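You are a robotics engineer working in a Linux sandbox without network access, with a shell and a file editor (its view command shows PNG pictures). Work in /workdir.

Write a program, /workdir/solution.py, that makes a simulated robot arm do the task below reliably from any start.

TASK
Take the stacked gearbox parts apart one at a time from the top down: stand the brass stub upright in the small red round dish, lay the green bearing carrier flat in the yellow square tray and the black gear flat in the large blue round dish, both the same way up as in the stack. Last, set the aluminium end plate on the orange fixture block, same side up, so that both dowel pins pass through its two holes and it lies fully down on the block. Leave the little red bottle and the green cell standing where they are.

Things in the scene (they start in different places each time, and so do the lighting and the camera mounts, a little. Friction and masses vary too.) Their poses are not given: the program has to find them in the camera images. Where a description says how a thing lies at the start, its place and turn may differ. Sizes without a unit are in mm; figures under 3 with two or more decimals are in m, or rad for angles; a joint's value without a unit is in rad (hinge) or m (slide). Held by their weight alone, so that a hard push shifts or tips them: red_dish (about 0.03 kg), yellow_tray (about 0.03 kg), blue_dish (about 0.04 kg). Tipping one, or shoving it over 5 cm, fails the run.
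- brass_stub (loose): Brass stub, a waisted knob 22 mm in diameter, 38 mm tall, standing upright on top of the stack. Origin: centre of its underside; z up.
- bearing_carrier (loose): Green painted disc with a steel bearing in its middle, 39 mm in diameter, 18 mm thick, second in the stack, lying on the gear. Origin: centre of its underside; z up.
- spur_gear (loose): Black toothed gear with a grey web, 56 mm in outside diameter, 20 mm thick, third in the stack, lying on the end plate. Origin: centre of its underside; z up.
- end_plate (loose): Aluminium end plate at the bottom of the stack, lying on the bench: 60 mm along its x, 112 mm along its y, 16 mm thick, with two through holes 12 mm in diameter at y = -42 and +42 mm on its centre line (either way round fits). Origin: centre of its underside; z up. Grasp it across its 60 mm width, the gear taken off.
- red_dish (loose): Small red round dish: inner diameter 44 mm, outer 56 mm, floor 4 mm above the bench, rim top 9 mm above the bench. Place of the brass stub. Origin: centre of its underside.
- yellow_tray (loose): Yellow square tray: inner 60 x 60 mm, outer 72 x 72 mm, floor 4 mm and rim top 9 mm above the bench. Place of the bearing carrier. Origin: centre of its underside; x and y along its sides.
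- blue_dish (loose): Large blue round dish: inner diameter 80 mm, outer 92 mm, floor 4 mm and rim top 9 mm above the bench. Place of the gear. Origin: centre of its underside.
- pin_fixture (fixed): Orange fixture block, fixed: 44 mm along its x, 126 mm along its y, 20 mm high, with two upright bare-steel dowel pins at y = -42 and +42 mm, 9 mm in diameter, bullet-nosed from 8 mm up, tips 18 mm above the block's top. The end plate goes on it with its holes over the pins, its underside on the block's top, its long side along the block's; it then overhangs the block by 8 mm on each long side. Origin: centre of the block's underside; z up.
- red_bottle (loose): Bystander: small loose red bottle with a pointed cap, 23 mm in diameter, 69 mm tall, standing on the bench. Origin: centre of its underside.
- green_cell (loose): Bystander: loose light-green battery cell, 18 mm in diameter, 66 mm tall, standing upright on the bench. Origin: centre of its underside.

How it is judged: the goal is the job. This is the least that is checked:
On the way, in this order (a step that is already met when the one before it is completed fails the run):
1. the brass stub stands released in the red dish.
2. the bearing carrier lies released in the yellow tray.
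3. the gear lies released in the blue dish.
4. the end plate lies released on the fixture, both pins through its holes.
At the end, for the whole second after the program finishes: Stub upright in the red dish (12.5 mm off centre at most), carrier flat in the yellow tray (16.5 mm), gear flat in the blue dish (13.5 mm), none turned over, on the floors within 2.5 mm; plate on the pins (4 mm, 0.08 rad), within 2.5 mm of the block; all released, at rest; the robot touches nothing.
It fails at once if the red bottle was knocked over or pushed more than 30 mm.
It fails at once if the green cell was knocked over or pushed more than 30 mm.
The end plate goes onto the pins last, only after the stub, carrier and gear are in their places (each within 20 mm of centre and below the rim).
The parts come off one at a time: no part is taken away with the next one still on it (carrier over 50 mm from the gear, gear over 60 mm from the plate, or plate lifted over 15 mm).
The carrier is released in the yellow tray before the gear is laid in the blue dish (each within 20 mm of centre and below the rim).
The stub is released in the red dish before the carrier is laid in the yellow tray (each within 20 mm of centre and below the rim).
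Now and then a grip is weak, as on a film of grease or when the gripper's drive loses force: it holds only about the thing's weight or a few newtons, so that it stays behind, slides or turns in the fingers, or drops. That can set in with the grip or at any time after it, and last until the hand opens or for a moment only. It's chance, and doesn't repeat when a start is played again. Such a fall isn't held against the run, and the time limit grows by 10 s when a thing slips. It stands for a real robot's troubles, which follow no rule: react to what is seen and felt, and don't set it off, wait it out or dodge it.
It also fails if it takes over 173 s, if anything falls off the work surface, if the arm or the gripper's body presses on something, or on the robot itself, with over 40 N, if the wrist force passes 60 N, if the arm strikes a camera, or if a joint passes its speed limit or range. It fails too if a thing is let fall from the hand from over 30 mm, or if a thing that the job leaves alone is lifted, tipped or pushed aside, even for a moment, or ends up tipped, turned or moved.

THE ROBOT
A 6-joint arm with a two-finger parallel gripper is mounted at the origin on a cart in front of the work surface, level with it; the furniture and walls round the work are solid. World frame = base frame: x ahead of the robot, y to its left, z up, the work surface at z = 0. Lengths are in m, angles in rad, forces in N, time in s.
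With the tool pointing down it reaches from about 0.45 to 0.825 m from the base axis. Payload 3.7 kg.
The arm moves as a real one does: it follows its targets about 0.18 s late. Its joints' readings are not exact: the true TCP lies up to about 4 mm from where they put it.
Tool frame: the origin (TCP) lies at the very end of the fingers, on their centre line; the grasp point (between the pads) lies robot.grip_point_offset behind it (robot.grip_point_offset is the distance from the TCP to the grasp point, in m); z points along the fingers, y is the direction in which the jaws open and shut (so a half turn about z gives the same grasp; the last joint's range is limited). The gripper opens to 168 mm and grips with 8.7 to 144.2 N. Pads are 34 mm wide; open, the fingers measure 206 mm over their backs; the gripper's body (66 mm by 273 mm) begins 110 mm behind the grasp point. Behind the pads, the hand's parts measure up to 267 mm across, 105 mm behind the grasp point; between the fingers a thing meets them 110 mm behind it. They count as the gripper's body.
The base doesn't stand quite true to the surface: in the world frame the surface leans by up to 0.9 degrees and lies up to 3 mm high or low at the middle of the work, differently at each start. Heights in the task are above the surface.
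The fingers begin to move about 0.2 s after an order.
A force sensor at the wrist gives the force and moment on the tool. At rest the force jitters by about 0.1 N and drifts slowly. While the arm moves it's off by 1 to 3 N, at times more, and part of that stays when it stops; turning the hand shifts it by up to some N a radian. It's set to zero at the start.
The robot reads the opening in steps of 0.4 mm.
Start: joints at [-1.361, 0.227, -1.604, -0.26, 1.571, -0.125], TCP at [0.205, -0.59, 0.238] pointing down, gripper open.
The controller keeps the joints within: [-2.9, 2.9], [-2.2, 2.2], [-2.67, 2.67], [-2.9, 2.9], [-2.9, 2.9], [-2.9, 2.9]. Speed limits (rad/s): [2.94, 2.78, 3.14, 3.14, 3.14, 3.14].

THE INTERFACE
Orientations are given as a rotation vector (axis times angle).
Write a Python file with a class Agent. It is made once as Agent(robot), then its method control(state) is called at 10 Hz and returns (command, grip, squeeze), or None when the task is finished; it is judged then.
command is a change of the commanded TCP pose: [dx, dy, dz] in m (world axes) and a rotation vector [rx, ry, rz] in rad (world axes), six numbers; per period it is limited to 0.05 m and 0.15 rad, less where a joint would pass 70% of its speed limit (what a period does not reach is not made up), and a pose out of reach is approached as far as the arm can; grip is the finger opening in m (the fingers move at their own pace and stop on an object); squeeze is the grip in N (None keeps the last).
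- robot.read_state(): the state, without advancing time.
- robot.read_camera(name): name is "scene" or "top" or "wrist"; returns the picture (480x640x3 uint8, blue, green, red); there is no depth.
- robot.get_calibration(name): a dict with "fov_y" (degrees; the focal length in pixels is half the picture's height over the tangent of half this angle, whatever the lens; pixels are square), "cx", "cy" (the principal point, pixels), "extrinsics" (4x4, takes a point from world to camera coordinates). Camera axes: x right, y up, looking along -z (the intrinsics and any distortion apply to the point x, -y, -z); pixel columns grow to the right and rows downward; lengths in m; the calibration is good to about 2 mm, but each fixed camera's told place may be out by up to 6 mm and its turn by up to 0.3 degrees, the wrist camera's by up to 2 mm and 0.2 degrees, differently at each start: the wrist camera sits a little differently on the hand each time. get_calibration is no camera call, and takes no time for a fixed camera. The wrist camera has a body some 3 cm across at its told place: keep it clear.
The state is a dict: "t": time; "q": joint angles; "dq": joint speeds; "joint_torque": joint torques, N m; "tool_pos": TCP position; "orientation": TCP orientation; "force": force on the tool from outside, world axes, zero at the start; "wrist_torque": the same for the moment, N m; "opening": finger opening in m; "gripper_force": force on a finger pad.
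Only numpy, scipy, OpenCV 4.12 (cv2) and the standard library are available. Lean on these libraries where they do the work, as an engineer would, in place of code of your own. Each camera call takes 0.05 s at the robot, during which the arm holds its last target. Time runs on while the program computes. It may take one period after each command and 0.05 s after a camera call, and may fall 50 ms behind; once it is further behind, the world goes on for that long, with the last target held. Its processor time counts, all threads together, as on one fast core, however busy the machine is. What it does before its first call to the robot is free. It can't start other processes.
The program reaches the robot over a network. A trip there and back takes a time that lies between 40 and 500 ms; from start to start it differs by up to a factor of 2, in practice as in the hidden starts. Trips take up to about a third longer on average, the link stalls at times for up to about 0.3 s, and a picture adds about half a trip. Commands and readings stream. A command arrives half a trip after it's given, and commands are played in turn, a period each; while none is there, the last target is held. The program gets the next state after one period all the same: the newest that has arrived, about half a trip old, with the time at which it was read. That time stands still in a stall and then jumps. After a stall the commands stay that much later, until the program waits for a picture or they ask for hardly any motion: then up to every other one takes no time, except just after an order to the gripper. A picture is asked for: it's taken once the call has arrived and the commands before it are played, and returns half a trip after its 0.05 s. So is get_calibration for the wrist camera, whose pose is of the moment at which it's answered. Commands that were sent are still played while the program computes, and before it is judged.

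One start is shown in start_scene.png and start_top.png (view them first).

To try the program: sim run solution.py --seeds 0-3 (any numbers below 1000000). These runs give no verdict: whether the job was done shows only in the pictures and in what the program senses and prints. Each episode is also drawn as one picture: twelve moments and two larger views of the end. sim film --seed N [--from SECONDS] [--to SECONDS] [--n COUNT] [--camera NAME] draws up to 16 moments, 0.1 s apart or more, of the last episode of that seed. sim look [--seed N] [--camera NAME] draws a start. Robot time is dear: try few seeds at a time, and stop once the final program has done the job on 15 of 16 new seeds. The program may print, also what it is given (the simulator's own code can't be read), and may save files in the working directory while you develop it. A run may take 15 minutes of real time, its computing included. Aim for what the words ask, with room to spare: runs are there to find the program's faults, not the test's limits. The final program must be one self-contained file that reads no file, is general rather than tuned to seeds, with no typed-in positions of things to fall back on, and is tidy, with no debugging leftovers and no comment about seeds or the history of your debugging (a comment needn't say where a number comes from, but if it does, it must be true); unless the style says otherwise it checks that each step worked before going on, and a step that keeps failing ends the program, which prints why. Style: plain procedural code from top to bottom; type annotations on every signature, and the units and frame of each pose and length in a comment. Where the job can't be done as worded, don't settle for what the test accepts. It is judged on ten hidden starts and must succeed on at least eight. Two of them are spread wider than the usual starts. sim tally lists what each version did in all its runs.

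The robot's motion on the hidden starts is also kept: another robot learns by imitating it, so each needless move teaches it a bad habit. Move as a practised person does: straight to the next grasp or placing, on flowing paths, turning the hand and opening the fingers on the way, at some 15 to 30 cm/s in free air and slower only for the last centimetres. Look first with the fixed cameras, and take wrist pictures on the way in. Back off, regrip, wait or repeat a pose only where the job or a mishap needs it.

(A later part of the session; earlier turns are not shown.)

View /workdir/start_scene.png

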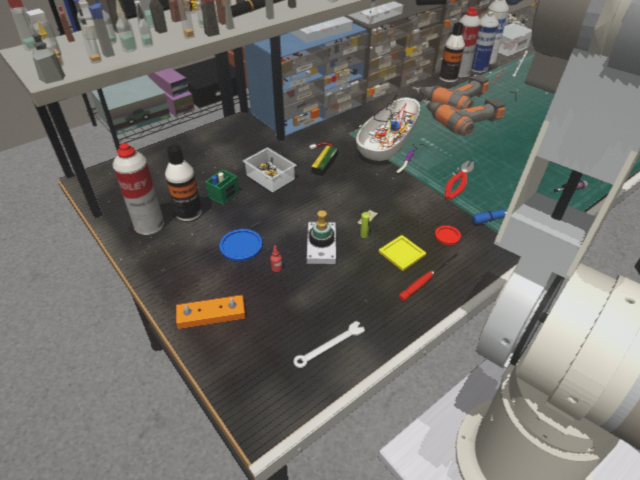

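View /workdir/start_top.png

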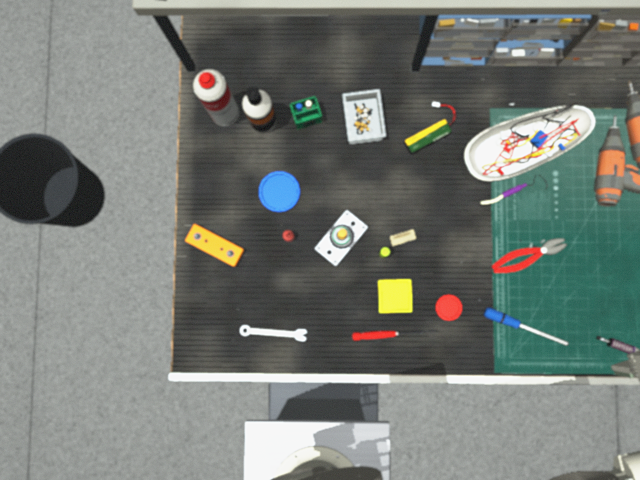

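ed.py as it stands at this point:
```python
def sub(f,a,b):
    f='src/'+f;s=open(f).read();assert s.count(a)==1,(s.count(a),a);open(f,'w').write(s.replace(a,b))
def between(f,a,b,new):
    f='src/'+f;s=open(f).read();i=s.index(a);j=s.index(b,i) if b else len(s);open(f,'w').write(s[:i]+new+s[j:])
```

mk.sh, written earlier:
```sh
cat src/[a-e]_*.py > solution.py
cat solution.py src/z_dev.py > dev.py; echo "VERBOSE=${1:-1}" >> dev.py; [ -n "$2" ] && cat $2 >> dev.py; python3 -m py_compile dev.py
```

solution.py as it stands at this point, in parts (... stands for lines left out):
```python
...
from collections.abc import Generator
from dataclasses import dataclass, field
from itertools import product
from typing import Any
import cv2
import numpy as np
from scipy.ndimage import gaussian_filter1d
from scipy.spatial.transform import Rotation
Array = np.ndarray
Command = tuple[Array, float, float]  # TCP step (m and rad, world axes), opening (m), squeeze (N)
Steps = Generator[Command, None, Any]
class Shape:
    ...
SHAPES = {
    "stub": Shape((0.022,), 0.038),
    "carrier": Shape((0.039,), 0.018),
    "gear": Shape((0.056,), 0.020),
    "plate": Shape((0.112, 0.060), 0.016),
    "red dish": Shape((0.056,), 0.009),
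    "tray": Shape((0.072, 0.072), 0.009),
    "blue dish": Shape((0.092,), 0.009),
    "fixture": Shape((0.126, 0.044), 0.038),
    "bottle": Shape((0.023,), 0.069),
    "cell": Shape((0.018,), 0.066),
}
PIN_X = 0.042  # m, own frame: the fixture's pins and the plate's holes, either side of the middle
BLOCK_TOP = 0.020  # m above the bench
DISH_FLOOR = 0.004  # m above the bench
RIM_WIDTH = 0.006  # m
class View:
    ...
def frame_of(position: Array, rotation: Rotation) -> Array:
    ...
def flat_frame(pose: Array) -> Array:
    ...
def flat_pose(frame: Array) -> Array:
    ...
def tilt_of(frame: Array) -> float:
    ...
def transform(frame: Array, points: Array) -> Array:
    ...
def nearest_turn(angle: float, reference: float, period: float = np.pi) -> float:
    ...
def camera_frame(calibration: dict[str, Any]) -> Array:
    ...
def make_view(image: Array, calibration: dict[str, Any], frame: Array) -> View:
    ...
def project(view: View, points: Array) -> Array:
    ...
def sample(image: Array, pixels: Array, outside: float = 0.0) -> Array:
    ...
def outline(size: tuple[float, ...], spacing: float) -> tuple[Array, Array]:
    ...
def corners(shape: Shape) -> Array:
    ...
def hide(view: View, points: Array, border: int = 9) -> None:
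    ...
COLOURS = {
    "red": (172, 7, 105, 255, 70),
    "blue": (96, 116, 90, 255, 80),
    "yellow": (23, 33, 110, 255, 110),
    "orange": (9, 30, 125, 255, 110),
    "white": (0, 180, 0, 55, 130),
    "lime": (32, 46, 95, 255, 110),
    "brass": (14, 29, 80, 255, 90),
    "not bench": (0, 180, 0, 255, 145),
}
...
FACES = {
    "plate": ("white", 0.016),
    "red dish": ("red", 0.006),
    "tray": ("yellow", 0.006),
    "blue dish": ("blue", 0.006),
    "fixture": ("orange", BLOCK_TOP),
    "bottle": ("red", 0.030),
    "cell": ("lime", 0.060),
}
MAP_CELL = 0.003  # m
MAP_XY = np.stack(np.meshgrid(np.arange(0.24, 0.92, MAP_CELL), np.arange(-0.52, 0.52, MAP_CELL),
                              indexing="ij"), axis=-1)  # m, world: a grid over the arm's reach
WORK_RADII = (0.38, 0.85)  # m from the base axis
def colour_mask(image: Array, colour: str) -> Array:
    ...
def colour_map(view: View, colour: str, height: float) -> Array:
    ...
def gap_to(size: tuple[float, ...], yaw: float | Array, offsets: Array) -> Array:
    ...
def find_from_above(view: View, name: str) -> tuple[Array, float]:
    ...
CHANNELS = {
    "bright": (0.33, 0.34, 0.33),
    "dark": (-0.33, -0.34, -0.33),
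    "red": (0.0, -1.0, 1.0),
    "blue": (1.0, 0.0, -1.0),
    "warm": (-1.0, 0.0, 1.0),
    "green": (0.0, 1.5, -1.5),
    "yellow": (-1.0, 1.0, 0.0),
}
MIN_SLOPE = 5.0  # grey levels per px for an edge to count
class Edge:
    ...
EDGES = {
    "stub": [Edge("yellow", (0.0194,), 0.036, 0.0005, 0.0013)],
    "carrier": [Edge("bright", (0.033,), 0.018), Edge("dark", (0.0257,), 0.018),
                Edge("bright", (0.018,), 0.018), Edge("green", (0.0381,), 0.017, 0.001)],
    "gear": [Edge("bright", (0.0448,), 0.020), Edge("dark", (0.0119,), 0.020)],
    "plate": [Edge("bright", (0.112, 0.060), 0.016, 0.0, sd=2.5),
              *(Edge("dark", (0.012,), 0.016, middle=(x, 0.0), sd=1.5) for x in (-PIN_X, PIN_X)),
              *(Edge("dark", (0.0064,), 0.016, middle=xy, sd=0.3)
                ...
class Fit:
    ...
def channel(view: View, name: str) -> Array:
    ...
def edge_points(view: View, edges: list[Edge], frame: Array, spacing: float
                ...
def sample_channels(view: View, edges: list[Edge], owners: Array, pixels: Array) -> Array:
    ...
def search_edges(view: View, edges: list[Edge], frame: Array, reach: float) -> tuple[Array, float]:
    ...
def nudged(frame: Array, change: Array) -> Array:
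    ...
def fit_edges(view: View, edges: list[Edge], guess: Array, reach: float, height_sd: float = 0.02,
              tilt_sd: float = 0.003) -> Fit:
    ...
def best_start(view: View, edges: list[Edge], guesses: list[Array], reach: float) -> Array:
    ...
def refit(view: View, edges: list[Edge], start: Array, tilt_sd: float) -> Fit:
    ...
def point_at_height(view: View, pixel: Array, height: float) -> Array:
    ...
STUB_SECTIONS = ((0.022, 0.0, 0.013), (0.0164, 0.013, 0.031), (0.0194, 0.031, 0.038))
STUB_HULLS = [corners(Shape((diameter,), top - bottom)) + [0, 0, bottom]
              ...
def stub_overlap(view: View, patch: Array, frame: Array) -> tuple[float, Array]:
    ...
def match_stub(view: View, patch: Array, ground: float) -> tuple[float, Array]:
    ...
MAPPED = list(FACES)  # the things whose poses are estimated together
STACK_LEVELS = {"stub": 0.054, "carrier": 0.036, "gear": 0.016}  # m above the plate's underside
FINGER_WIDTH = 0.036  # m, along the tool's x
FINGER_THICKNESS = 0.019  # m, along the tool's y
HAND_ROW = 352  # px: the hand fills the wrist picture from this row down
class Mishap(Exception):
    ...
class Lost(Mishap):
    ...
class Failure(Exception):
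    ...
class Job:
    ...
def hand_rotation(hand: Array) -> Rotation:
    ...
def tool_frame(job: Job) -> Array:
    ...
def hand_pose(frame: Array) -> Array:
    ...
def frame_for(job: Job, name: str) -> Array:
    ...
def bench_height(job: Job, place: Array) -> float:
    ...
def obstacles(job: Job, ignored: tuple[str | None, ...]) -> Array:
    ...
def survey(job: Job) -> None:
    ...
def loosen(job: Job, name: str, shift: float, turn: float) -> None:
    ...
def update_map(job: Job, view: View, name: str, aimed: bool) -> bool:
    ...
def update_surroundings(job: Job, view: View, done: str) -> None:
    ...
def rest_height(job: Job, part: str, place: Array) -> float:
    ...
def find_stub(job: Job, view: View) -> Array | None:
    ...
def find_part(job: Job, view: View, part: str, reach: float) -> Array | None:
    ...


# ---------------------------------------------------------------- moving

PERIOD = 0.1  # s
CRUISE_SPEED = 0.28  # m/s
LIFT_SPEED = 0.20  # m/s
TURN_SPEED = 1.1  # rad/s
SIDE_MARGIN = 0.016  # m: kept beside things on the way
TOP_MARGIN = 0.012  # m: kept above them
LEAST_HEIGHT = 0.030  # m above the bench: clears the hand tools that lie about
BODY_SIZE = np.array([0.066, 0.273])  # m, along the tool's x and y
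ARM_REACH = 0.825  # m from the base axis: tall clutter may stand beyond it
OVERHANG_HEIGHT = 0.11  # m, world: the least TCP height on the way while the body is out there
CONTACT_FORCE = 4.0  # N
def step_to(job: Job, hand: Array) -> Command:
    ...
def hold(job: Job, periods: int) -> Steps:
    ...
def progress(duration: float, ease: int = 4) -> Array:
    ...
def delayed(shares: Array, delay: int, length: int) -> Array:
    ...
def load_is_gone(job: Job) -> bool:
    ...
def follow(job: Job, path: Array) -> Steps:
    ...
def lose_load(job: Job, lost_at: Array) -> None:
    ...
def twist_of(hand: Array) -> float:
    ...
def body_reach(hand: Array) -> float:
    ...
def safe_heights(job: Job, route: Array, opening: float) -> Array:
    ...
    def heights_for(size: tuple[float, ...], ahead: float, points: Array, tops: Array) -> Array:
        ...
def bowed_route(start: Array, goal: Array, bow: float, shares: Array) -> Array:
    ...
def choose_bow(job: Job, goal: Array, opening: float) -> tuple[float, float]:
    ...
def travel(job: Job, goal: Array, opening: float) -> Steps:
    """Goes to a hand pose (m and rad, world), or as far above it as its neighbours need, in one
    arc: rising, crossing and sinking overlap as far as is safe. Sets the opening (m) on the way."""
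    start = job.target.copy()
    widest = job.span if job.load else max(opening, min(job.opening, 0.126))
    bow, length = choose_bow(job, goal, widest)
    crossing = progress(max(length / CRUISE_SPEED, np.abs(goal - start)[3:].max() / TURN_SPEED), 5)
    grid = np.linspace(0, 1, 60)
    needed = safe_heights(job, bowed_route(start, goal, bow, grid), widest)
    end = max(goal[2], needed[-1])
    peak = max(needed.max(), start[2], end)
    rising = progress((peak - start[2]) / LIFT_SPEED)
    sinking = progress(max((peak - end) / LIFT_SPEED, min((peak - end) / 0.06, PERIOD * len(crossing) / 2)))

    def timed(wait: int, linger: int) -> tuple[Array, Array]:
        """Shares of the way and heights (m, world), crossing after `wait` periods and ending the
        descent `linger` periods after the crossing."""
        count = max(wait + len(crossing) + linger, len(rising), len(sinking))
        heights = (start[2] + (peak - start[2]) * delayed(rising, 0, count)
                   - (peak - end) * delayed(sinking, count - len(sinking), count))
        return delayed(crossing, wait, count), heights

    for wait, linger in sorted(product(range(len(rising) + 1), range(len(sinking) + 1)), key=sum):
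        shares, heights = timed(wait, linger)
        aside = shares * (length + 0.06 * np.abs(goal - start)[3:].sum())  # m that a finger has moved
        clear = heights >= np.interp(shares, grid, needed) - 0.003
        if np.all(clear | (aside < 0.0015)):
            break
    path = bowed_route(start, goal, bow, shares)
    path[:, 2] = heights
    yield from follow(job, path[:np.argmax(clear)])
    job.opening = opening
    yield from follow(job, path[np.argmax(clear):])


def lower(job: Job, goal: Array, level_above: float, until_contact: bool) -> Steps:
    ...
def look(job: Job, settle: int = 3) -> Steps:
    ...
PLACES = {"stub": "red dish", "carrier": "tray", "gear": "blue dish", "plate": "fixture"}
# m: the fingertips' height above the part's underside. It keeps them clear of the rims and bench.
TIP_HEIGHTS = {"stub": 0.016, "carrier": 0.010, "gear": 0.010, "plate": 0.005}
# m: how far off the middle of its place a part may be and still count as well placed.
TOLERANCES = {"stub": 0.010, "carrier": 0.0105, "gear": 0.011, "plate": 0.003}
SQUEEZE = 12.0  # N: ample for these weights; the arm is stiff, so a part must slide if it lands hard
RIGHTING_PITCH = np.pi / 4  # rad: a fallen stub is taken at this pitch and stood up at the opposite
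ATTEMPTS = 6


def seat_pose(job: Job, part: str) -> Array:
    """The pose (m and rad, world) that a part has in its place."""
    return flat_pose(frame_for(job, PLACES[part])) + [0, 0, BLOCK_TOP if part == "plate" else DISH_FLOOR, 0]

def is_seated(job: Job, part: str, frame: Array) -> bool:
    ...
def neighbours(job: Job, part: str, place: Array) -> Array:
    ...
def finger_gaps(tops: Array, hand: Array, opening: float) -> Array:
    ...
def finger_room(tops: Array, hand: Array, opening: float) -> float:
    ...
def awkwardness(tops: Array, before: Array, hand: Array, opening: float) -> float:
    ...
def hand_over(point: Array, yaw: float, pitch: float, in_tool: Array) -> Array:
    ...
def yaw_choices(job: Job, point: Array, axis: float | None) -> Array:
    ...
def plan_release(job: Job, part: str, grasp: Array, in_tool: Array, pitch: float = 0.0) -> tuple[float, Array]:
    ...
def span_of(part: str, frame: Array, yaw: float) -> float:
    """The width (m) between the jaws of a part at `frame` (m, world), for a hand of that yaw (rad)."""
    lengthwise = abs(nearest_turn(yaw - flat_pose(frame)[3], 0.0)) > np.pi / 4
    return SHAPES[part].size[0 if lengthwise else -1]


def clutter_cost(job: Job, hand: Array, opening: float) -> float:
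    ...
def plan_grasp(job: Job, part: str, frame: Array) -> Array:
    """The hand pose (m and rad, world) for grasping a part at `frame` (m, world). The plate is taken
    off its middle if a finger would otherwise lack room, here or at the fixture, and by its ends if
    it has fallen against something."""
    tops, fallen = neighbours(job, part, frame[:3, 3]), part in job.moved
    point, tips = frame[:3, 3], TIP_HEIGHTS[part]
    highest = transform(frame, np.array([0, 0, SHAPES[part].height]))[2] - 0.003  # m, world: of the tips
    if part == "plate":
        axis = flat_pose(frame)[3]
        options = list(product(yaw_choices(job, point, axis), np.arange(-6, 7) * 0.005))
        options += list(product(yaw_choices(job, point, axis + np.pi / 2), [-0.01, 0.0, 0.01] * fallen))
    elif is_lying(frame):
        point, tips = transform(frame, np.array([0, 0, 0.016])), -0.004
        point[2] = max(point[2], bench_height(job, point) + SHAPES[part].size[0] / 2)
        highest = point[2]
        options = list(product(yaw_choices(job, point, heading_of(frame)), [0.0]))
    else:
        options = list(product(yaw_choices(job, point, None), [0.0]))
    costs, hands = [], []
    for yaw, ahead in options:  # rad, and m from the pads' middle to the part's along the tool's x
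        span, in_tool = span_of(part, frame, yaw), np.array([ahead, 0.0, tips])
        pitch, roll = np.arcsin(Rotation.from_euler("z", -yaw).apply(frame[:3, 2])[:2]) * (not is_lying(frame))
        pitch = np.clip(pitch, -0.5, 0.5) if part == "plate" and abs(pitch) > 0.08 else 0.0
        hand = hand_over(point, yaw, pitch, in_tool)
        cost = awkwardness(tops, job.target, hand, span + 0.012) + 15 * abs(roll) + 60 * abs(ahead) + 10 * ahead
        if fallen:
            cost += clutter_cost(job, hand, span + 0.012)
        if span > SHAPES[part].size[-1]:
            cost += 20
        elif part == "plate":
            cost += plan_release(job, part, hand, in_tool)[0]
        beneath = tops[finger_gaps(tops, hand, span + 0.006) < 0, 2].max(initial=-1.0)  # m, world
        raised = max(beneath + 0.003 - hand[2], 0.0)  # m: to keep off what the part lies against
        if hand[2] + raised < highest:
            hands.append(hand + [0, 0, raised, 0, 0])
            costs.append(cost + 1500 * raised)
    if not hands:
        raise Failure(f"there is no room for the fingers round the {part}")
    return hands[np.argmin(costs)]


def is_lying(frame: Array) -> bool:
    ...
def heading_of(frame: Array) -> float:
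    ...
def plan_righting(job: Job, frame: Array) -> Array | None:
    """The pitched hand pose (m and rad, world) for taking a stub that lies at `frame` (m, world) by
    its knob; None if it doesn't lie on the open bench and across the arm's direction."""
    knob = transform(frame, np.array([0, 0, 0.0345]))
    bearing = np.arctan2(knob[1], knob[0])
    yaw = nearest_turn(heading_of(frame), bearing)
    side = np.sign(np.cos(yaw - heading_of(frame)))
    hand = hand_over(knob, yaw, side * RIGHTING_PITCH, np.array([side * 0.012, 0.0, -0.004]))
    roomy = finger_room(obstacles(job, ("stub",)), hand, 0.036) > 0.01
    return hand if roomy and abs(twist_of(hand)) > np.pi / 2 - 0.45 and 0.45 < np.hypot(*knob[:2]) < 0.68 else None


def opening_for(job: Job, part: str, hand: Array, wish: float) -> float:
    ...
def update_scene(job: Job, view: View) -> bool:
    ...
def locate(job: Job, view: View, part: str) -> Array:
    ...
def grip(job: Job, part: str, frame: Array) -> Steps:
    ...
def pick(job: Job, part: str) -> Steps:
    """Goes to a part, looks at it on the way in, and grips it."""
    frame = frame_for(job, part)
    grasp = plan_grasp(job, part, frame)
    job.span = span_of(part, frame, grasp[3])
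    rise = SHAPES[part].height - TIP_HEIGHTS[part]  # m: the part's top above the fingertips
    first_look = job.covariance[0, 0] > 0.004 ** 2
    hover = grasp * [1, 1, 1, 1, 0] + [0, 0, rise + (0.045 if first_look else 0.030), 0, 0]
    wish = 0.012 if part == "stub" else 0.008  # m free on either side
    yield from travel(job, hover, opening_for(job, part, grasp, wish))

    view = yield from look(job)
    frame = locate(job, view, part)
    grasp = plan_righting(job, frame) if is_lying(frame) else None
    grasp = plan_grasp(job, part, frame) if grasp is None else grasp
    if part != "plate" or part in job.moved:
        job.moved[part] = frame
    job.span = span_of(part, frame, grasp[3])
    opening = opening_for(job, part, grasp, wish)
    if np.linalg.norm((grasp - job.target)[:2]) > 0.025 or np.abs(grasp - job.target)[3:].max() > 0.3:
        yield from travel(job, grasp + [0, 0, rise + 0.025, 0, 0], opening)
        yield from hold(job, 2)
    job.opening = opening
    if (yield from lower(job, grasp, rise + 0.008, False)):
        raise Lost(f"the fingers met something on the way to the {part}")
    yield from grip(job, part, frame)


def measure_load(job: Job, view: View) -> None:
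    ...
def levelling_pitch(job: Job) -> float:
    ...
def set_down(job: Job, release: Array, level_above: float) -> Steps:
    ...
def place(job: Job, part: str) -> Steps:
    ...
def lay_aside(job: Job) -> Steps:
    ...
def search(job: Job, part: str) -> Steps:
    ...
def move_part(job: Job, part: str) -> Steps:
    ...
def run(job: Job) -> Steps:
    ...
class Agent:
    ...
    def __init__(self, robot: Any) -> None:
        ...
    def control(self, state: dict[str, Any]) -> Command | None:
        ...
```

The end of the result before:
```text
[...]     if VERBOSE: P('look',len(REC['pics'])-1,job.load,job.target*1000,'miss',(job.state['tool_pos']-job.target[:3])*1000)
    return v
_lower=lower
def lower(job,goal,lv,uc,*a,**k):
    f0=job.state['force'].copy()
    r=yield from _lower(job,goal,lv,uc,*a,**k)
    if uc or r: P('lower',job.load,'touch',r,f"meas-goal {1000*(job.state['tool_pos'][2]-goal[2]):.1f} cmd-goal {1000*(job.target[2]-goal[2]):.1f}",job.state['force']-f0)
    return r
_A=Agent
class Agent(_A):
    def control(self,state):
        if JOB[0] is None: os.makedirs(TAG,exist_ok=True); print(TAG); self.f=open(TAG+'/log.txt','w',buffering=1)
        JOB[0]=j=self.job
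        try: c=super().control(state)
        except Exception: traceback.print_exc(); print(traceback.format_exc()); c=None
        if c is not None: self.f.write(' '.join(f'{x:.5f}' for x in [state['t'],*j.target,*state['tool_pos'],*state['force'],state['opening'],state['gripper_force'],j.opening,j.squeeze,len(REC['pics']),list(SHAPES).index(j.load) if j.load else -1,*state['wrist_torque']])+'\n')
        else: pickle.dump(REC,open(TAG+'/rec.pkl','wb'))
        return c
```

```bash
cd /workdir && python3 - <<'E'
from ed import *
sub('e_job.py','np.array([side * 0.012, 0.0, -0.004])','np.array([side * 0.012, 0.0, -0.005])')
sub('e_job.py','''    bearing = np.arctan2(knob[1], knob[0])
    yaw = nearest_turn(heading_of(frame), bearing)
''','''    across = np.arctan2(knob[1], knob[0]) + np.copysign(np.pi / 2, twist_of(job.target))  # rad
    yaw = nearest_turn(heading_of(frame), across)
''')
sub('e_job.py','abs(twist_of(hand)) > np.pi / 2 - 0.45 and','abs(yaw - across) < 0.45 and')
sub('e_job.py','''        pitch, roll = np.arcsin(Rotation.from_euler("z", -yaw).apply(frame[:3, 2])[:2]) * (not is_lying(frame))
''','''        upward = [0.0, 0.0, 1.0] if is_lying(frame) else frame[:3, 2]
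        pitch, roll = np.arcsin(Rotation.from_euler("z", -yaw).apply(upward)[:2])
''')
sub('e_job.py','''    """The width (m) between the jaws of a part at `frame` (m, world), for a hand of that yaw (rad)."""
''','''    """The width (m) between the jaws of a part at `frame` (m, world), for a hand of that yaw (rad)."""
    if is_lying(frame):  # the jaws may have the stub by its knob alone
        return STUB_SECTIONS[-1][0]
''')
sub('e_job.py','''rise + 0.025, 0, 0], opening)
        yield from hold(job, 2)
''','''rise + 0.025, 0, 0], opening)
        yield from look(job)  # a wide turn may have been cut short, and this makes up for it
''')
sub('e_job.py','ATTEMPTS = 6','ATTEMPTS = 8')
sub('d_motion.py','''    crossing = progress(max(length / CRUISE_SPEED, np.abs(goal - start)[3:].max() / TURN_SPEED), 5)''',
'''    crossing = progress(max(length / CRUISE_SPEED, *(np.abs(goal - start)[3:] / TURN_SPEEDS)), 5)''')
sub('d_motion.py','TURN_SPEED = 1.1  # rad/s','TURN_SPEEDS = np.array([1.1, 0.7])  # rad/s, of yaw and pitch')
E
grep -n 'TURN_SPEED\|is_lying(frame)' src/*.py; sh mk.sh 0 hook2.py; awk 'length>120' solution.py; sim run dev.py --seeds 109,110
```

```text
src/d_motion.py:8:TURN_SPEEDS = np.array([1.1, 0.7])  # rad/s, of yaw and pitch
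src/d_motion.py:143:    crossing = progress(max(length / CRUISE_SPEED, *(np.abs(goal - start)[3:] / TURN_SPEEDS)), 5)
src/e_job.py:93:    if is_lying(frame):  # the jaws may have the stub by its knob alone
src/e_job.py:117:    elif is_lying(frame):
src/e_job.py:127:        upward = [0.0, 0.0, 1.0] if is_lying(frame) else frame[:3, 2]
src/e_job.py:220:    job.load_frame = held if is_lying(frame) else frame_of(held[:3, 3], Rotation.from_euler("ZX", [turn, np.pi]))
src/e_job.py:237:    grasp = plan_righting(job, frame) if is_lying(frame) else None
seed 109: ran (58.1 s, 1.01 s of it while the program computed)
  peaks (forces smoothed over 0.04 s; joint_speed as a share of its limit): {'wrist_N': 21.7, 'joint_speed': 0.6}
  printed:
    d/run_372f9a
    [  9.4] staged stub
    At 9.4 s staged.
    [ 19.1] lower stub touch False meas-goal -1.9 cmd-goal -3.0 [ 0.7 -0.8  0.1]
    [ 28.7] load stub [-8.2  2.3 23. ] -0.785
    The red dish doesn't show from close by; going by the earlier pictures.
    [ 30.3] lower stub touch True meas-goal 2.1 cmd-goal 0.0 [-1.7 -1.6  7.8]
    [ 37.0] load carrier [ 0.2  2.2 10.6] 0.0
    [ 38.7] lower carrier touch True meas-goal -1.3 cmd-goal -3.0 [-1.3  0.6  8.1]
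    [ 44.4] load gear [ 0.4  2.2 10.5] 0.0
    [ 45.8] lower gear touch True meas-goal -0.2 cmd-goal -2.1 [-0.9  0.9  5.8]
    [ 53.2] load plate [-3.7  2.3  7.6] 0.217
    [ 55.1] lower plate touch True meas-goal -0.1 cmd-goal -1.9 [-1.1 -0.6  5.1]
    Done: all four parts are in their places.
seed 110: ran (58.87 s, 1.12 s of it while the program computed)
  peaks (forces smoothed over 0.04 s; joint_speed as a share of its limit): {'wrist_N': 21.58, 'joint_speed': 0.38}
  printed:
    d/run_ce074c
    [  9.8] staged stub
    At 9.8 s staged.
    [ 18.2] lower stub touch True meas-goal -0.6 cmd-goal -2.5 [-1.1 -0.5  4.8]
    [ 27.6] load stub [-11.9  -0.1  20.3] -0.788
    The red dish doesn't show from close by; going by the earlier pictures.
    [ 29.9] lower stub touch False meas-goal -2.7 cmd-goal -3.0 [-0.1  0.1  0.3]
    [ 36.6] load carrier [-1.3  0.3 10.7] 0.0
    [ 38.8] lower carrier touch False meas-goal -1.9 cmd-goal -3.0 [-0.4  0.6  0.8]
    [ 45.5] load gear [-0.9  0.3 10.2] 0.0
    [ 47.4] lower gear touch True meas-goal -1.6 cmd-goal -3.0 [-1.7  0.1  6.1]
    [ 54.4] load plate [ 1.  -0.1  7.2] 0.195
    [ 55.9] lower plate touch True meas-goal 2.0 cmd-goal 0.0 [-3.4  0.9 10.8]
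    Done: all four parts are in their places.
seed 109 drawn, picture: /workdir/pics/film_30_109.png
seed 110 drawn, picture: /workdir/pics/film_30_110.png
2 run
```

```bash
cd /workdir && sh mk.sh 0 && md5sum solution.py && sim run solution.py --seeds 200-207
```

```text
b07fadc824be52cb7db2263046276def  solution.py
seed 200: ran (35.67 s, 0.46 s of it while the program computed)
  peaks (forces smoothed over 0.04 s; joint_speed as a share of its limit): {'wrist_N': 24.38, 'joint_speed': 0.39}
  printed:
    Done: all four parts are in their places.
seed 201: ran (38.12 s, 0.36 s of it while the program computed)
  peaks (forces smoothed over 0.04 s; joint_speed as a share of its limit): {'wrist_N': 19.7, 'joint_speed': 0.27}
  printed:
    Done: all four parts are in their places.
seed 202: ran (39.47 s, 0.44 s of it while the program computed)
  peaks (forces smoothed over 0.04 s; joint_speed as a share of its limit): {'wrist_N': 24.92, 'joint_speed': 0.24}
  printed:
    Done: all four parts are in their places.
seed 203: ran (34.92 s, 0.33 s of it while the program computed)
  peaks (forces smoothed over 0.04 s; joint_speed as a share of its limit): {'wrist_N': 27.99, 'joint_speed': 0.51}
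  printed:
    Done: all four parts are in their places.
seed 204: ran (40.51 s, 0.35 s of it while the program computed)
  peaks (forces smoothed over 0.04 s; joint_speed as a share of its limit): {'wrist_N': 28.43, 'joint_speed': 0.46}
  printed:
    Done: all four parts are in their places.
seed 205: ran (36.95 s, 0.49 s of it while the program computed)
  peaks (forces smoothed over 0.04 s; joint_speed as a share of its limit): {'wrist_N': 27.95, 'joint_speed': 0.3}
  printed:
    Done: all four parts are in their places.
seed 206: ran (35.51 s, 0.28 s of it while the program computed)
  peaks (forces smoothed over 0.04 s; joint_speed as a share of its limit): {'wrist_N': 28.93, 'joint_speed': 0.29}
  printed:
    Done: all four parts are in their places.
seed 207: ran (37.71 s, 0.28 s of it while the program computed)
  peaks (forces smoothed over 0.04 s; joint_speed as a share of its limit): {'wrist_N': 21.24, 'joint_speed': 0.27}
  printed:
    Done: all four parts are in their places.
seed 200 drawn, picture: /workdir/pics/film_38_200.png
seed 201 drawn, picture: /workdir/pics/film_38_201.png
seed 202 drawn, picture: /workdir/pics/film_38_202.png
seed 203 drawn, picture: /workdir/pics/film_38_203.png
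seed 204 drawn, picture: /workdir/pics/film_38_204.png
seed 205 drawn, picture: /workdir/pics/film_38_205.png
seed 206 drawn, picture: /workdir/pics/film_38_206.png
seed 207 drawn, picture: /workdir/pics/film_38_207.png
8 run
```

```bash
cd /workdir && sim run solution.py --seeds 208-215
```

```text
seed 208: ran (39.12 s, 0.57 s of it while the program computed)
  peaks (forces smoothed over 0.04 s; joint_speed as a share of its limit): {'wrist_N': 24.17, 'joint_speed': 0.29}
  printed:
    Done: all four parts are in their places.
seed 209: stopped at 36.20 s: the arm or the gripper's body pressed on something with over 40 N (gripper body/arm wrist3 on c_can2_c1) (36.2 s, 0.45 s of it while the program computed)
  peaks (forces smoothed over 0.04 s; joint_speed as a share of its limit): {'wrist_N': 40.15, 'joint_speed': 0.25}
seed 210: ran (38.35 s, 0.62 s of it while the program computed)
  peaks (forces smoothed over 0.04 s; joint_speed as a share of its limit): {'wrist_N': 24.91, 'joint_speed': 0.2}
  printed:
    At 21.9 s the gear stayed behind.
    Done: all four parts are in their places.
seed 211: ran (39.22 s, 0.46 s of it while the program computed)
  peaks (forces smoothed over 0.04 s; joint_speed as a share of its limit): {'wrist_N': 21.6, 'joint_speed': 0.4}
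  printed:
    Done: all four parts are in their places.
seed 212: ran (37.86 s, 0.52 s of it while the program computed)
  peaks (forces smoothed over 0.04 s; joint_speed as a share of its limit): {'wrist_N': 21.38, 'joint_speed': 0.4}
  printed:
    At 20.5 s the gear stayed behind.
    Done: all four parts are in their places.
seed 213: ran (33.3 s, 0.54 s of it while the program computed)
  peaks (forces smoothed over 0.04 s; joint_speed as a share of its limit): {'wrist_N': 23.3, 'joint_speed': 0.27}
  printed:
    Done: all four parts are in their places.
seed 214: ran (37.7 s, 0.42 s of it while the program computed)
  peaks (forces smoothed over 0.04 s; joint_speed as a share of its limit): {'wrist_N': 23.51, 'joint_speed': 0.32}
  printed:
    Done: all four parts are in their places.
seed 215: ran (39.43 s, 0.47 s of it while the program computed)
  peaks (forces smoothed over 0.04 s; joint_speed as a share of its limit): {'wrist_N': 22.15, 'joint_speed': 0.25}
  printed:
    Done: all four parts are in their places.
seed 208 drawn, picture: /workdir/pics/film_46_208.png
seed 209 drawn, picture: /workdir/pics/film_46_209.png
seed 210 drawn, picture: /workdir/pics/film_46_210.png
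seed 211 drawn, picture: /workdir/pics/film_46_211.png
seed 212 drawn, picture: /workdir/pics/film_46_212.png
seed 213 drawn, picture: /workdir/pics/film_46_213.png
seed 214 drawn, picture: /workdir/pics/film_46_214.png
seed 215 drawn, picture: /workdir/pics/film_46_215.png
8 run
```

View /workdir/pics/film_46_209.png

```bash
cd /workdir && python3 - <<'E'
import cv2,glob,numpy as np
I=[]
for s in range(200,216):
    im=cv2.imread(glob.glob(f'pics/film_*_{s}.png')[0]);t=im[675:,600:][40:340,100:500].copy();t=cv2.resize(t,None,fx=1.2,fy=1.2);cv2.putText(t,str(s),(5,25),0,.8,(0,255,0),2);I.append(t)
cv2.imwrite('m.png',np.vstack([np.hstack(I[k:k+4]) for k in range(0,16,4)]))
E
```

View /workdir/m.png

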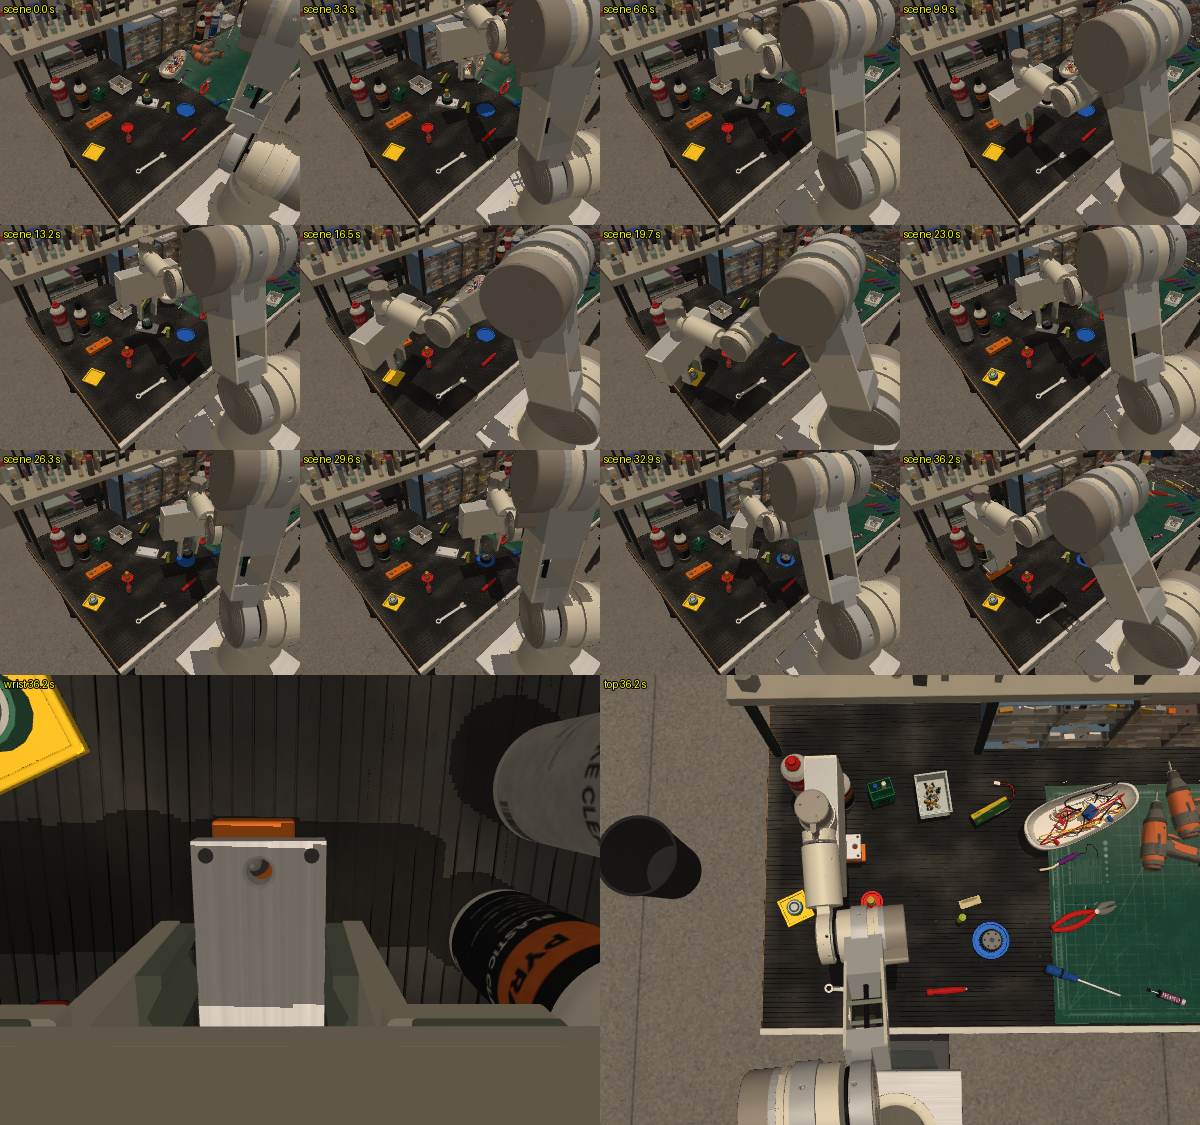

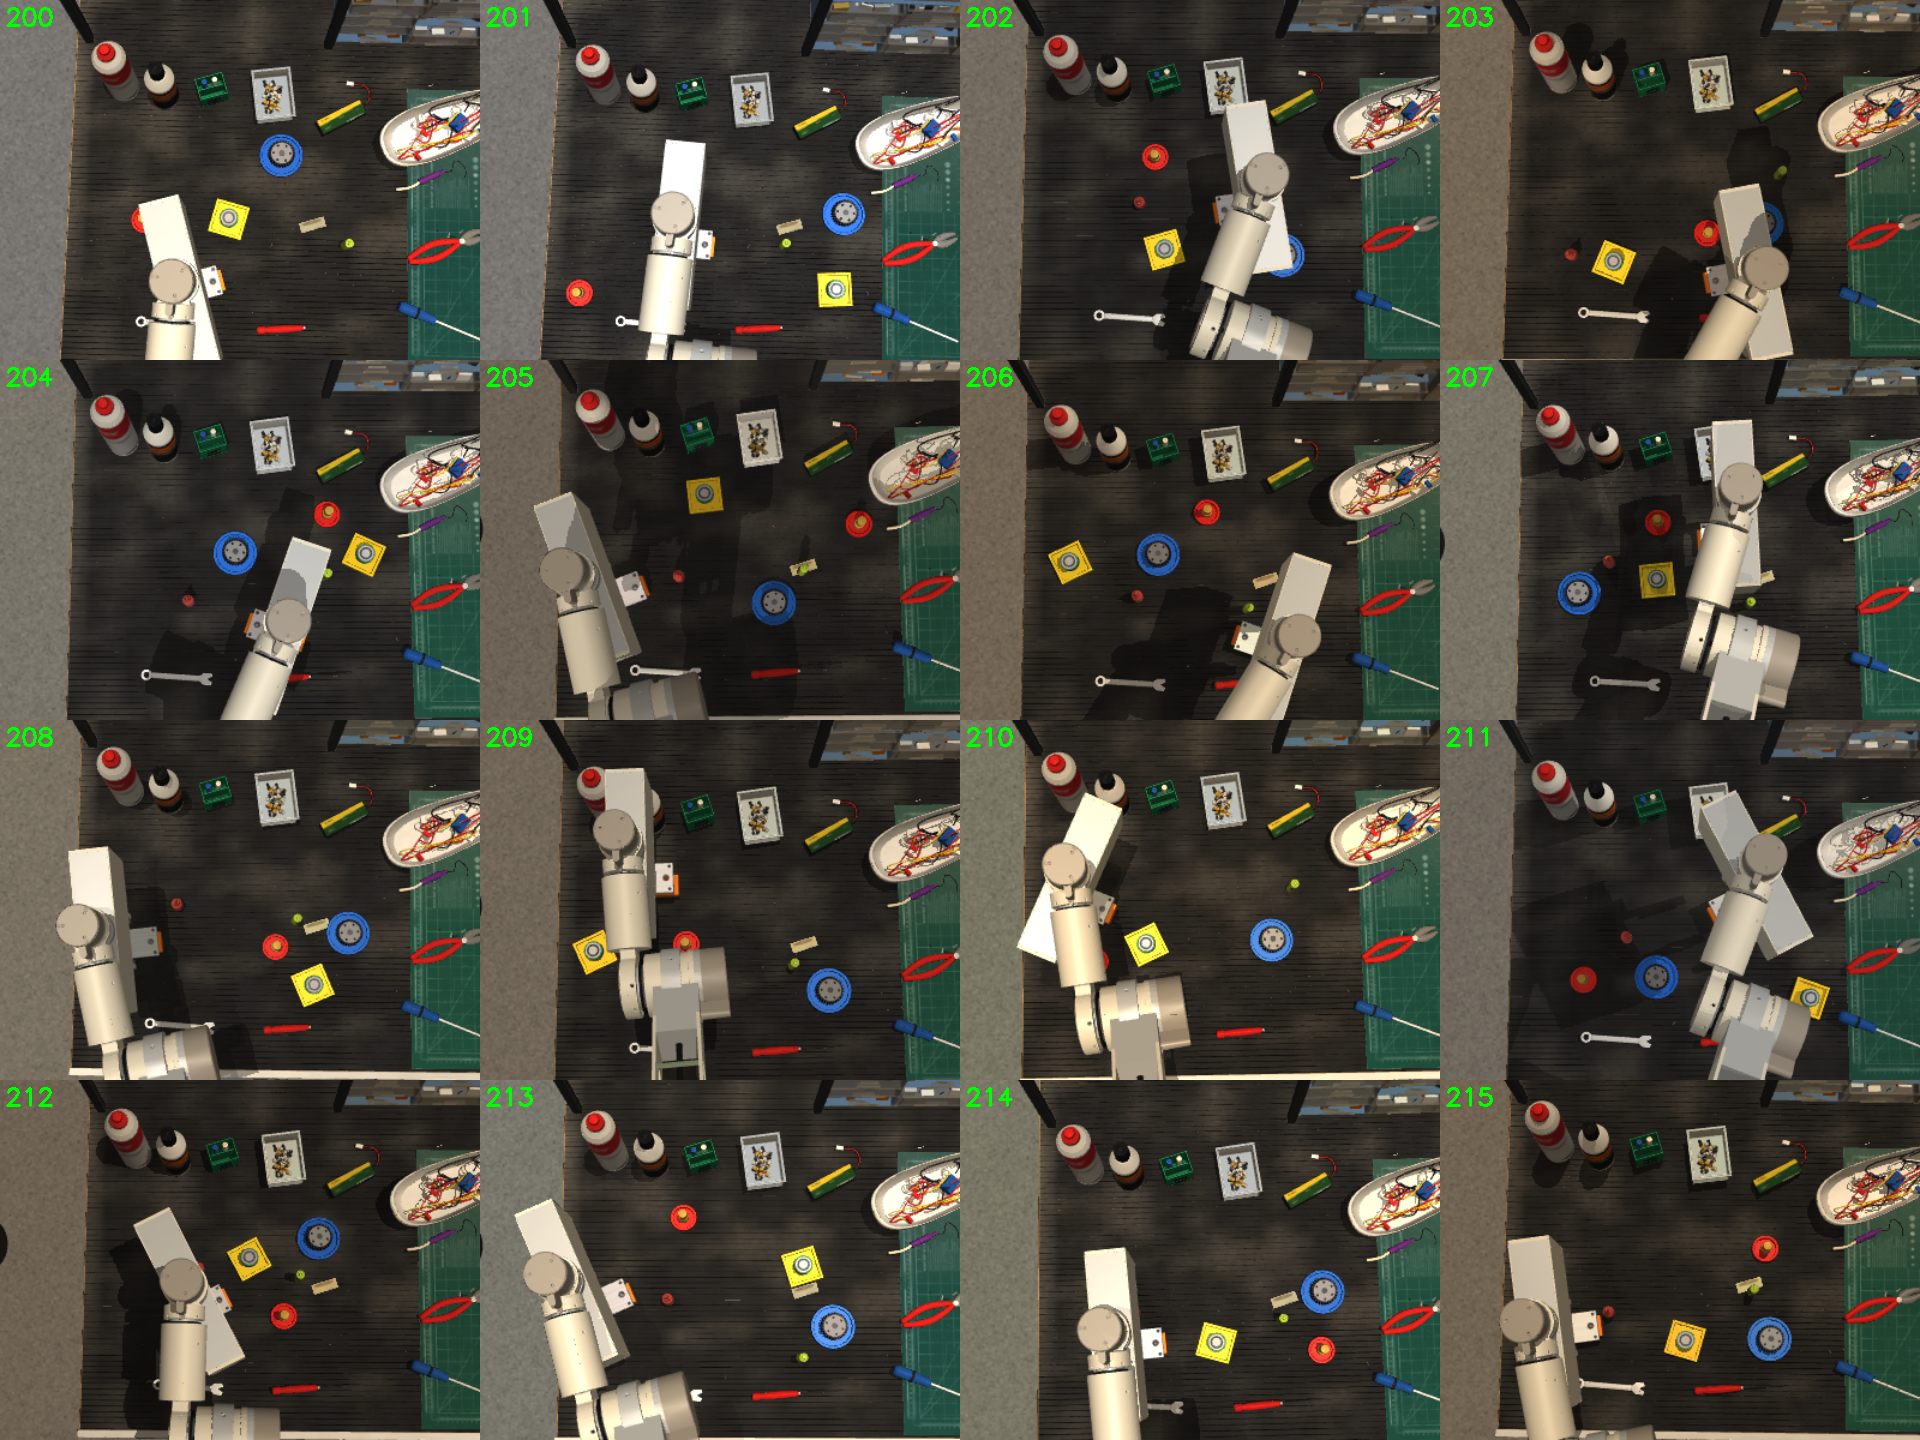

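```bash
cd /workdir && md5sum solution.py; sim tally | tail -25; grep -n -i 'seed\|open(\|debug\|^import\|^from' solution.py; wc -l solution.py
```

```text
b07fadc824be52cb7db2263046276def  solution.py
versions 1-4: 4 runs
version 5, dev.py: 1 runs, on seeds 2; peak wrist force 18 N, highest fall 0 mm, largest shift of a thing to be left alone 0 mm
version 6, dev.py: 6 runs, on seeds 7,11,13,19,25,31; peak wrist force 29 N, highest fall 0 mm, largest shift of a thing to be left alone 0 mm
version 7, dev.py: 1 runs, on seeds 6; peak wrist force 60 N, highest fall 7 mm, largest shift of a thing to be left alone 10 mm
version 8, dev.py: 1 runs, on seeds 6; peak wrist force 73 N, highest fall 4 mm, largest shift of a thing to be left alone 0 mm
version 9, dev.py: 1 runs, on seeds 4; peak wrist force 26 N, highest fall 7 mm, largest shift of a thing to be left alone 0 mm
version 10, dev.py: 2 runs, on seeds 4,9; peak wrist force 62 N, highest fall 4 mm, largest shift of a thing to be left alone 0 mm
version 11, dev.py: 2 runs, on seeds 4,9; peak wrist force 19 N, highest fall 4 mm, largest shift of a thing to be left alone 0 mm
version 12, dev.py: 8 runs, on seeds 100-107; peak wrist force 29 N, highest fall 0 mm, largest shift of a thing to be left alone 0 mm
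version 13, dev.py: 1 runs, on seeds 108; peak wrist force 44 N, highest fall 2 mm, largest shift of a thing to be left alone 0 mm
version 14, dev.py: 1 runs, on seeds 109; peak wrist force 17 N, highest fall 2 mm, largest shift of a thing to be left alone 0 mm
version 15, dev.py: 2 runs, on seeds 109-110; peak wrist force 22 N, highest fall 7 mm, largest shift of a thing to be left alone 0 mm
version 16, solution.py as it stands: 16 runs, on seeds 200-215; peak wrist force 40 N, highest fall 0 mm, largest shift of a thing to be left alone 0 mm
10:from collections.abc import Generator
11:from dataclasses import dataclass, field
12:from itertools import product
13:from typing import Any
15:import cv2
16:import numpy as np
17:from scipy.ndimage import gaussian_filter1d
18:from scipy.spatial.transform import Rotation
1262 solution.py
```

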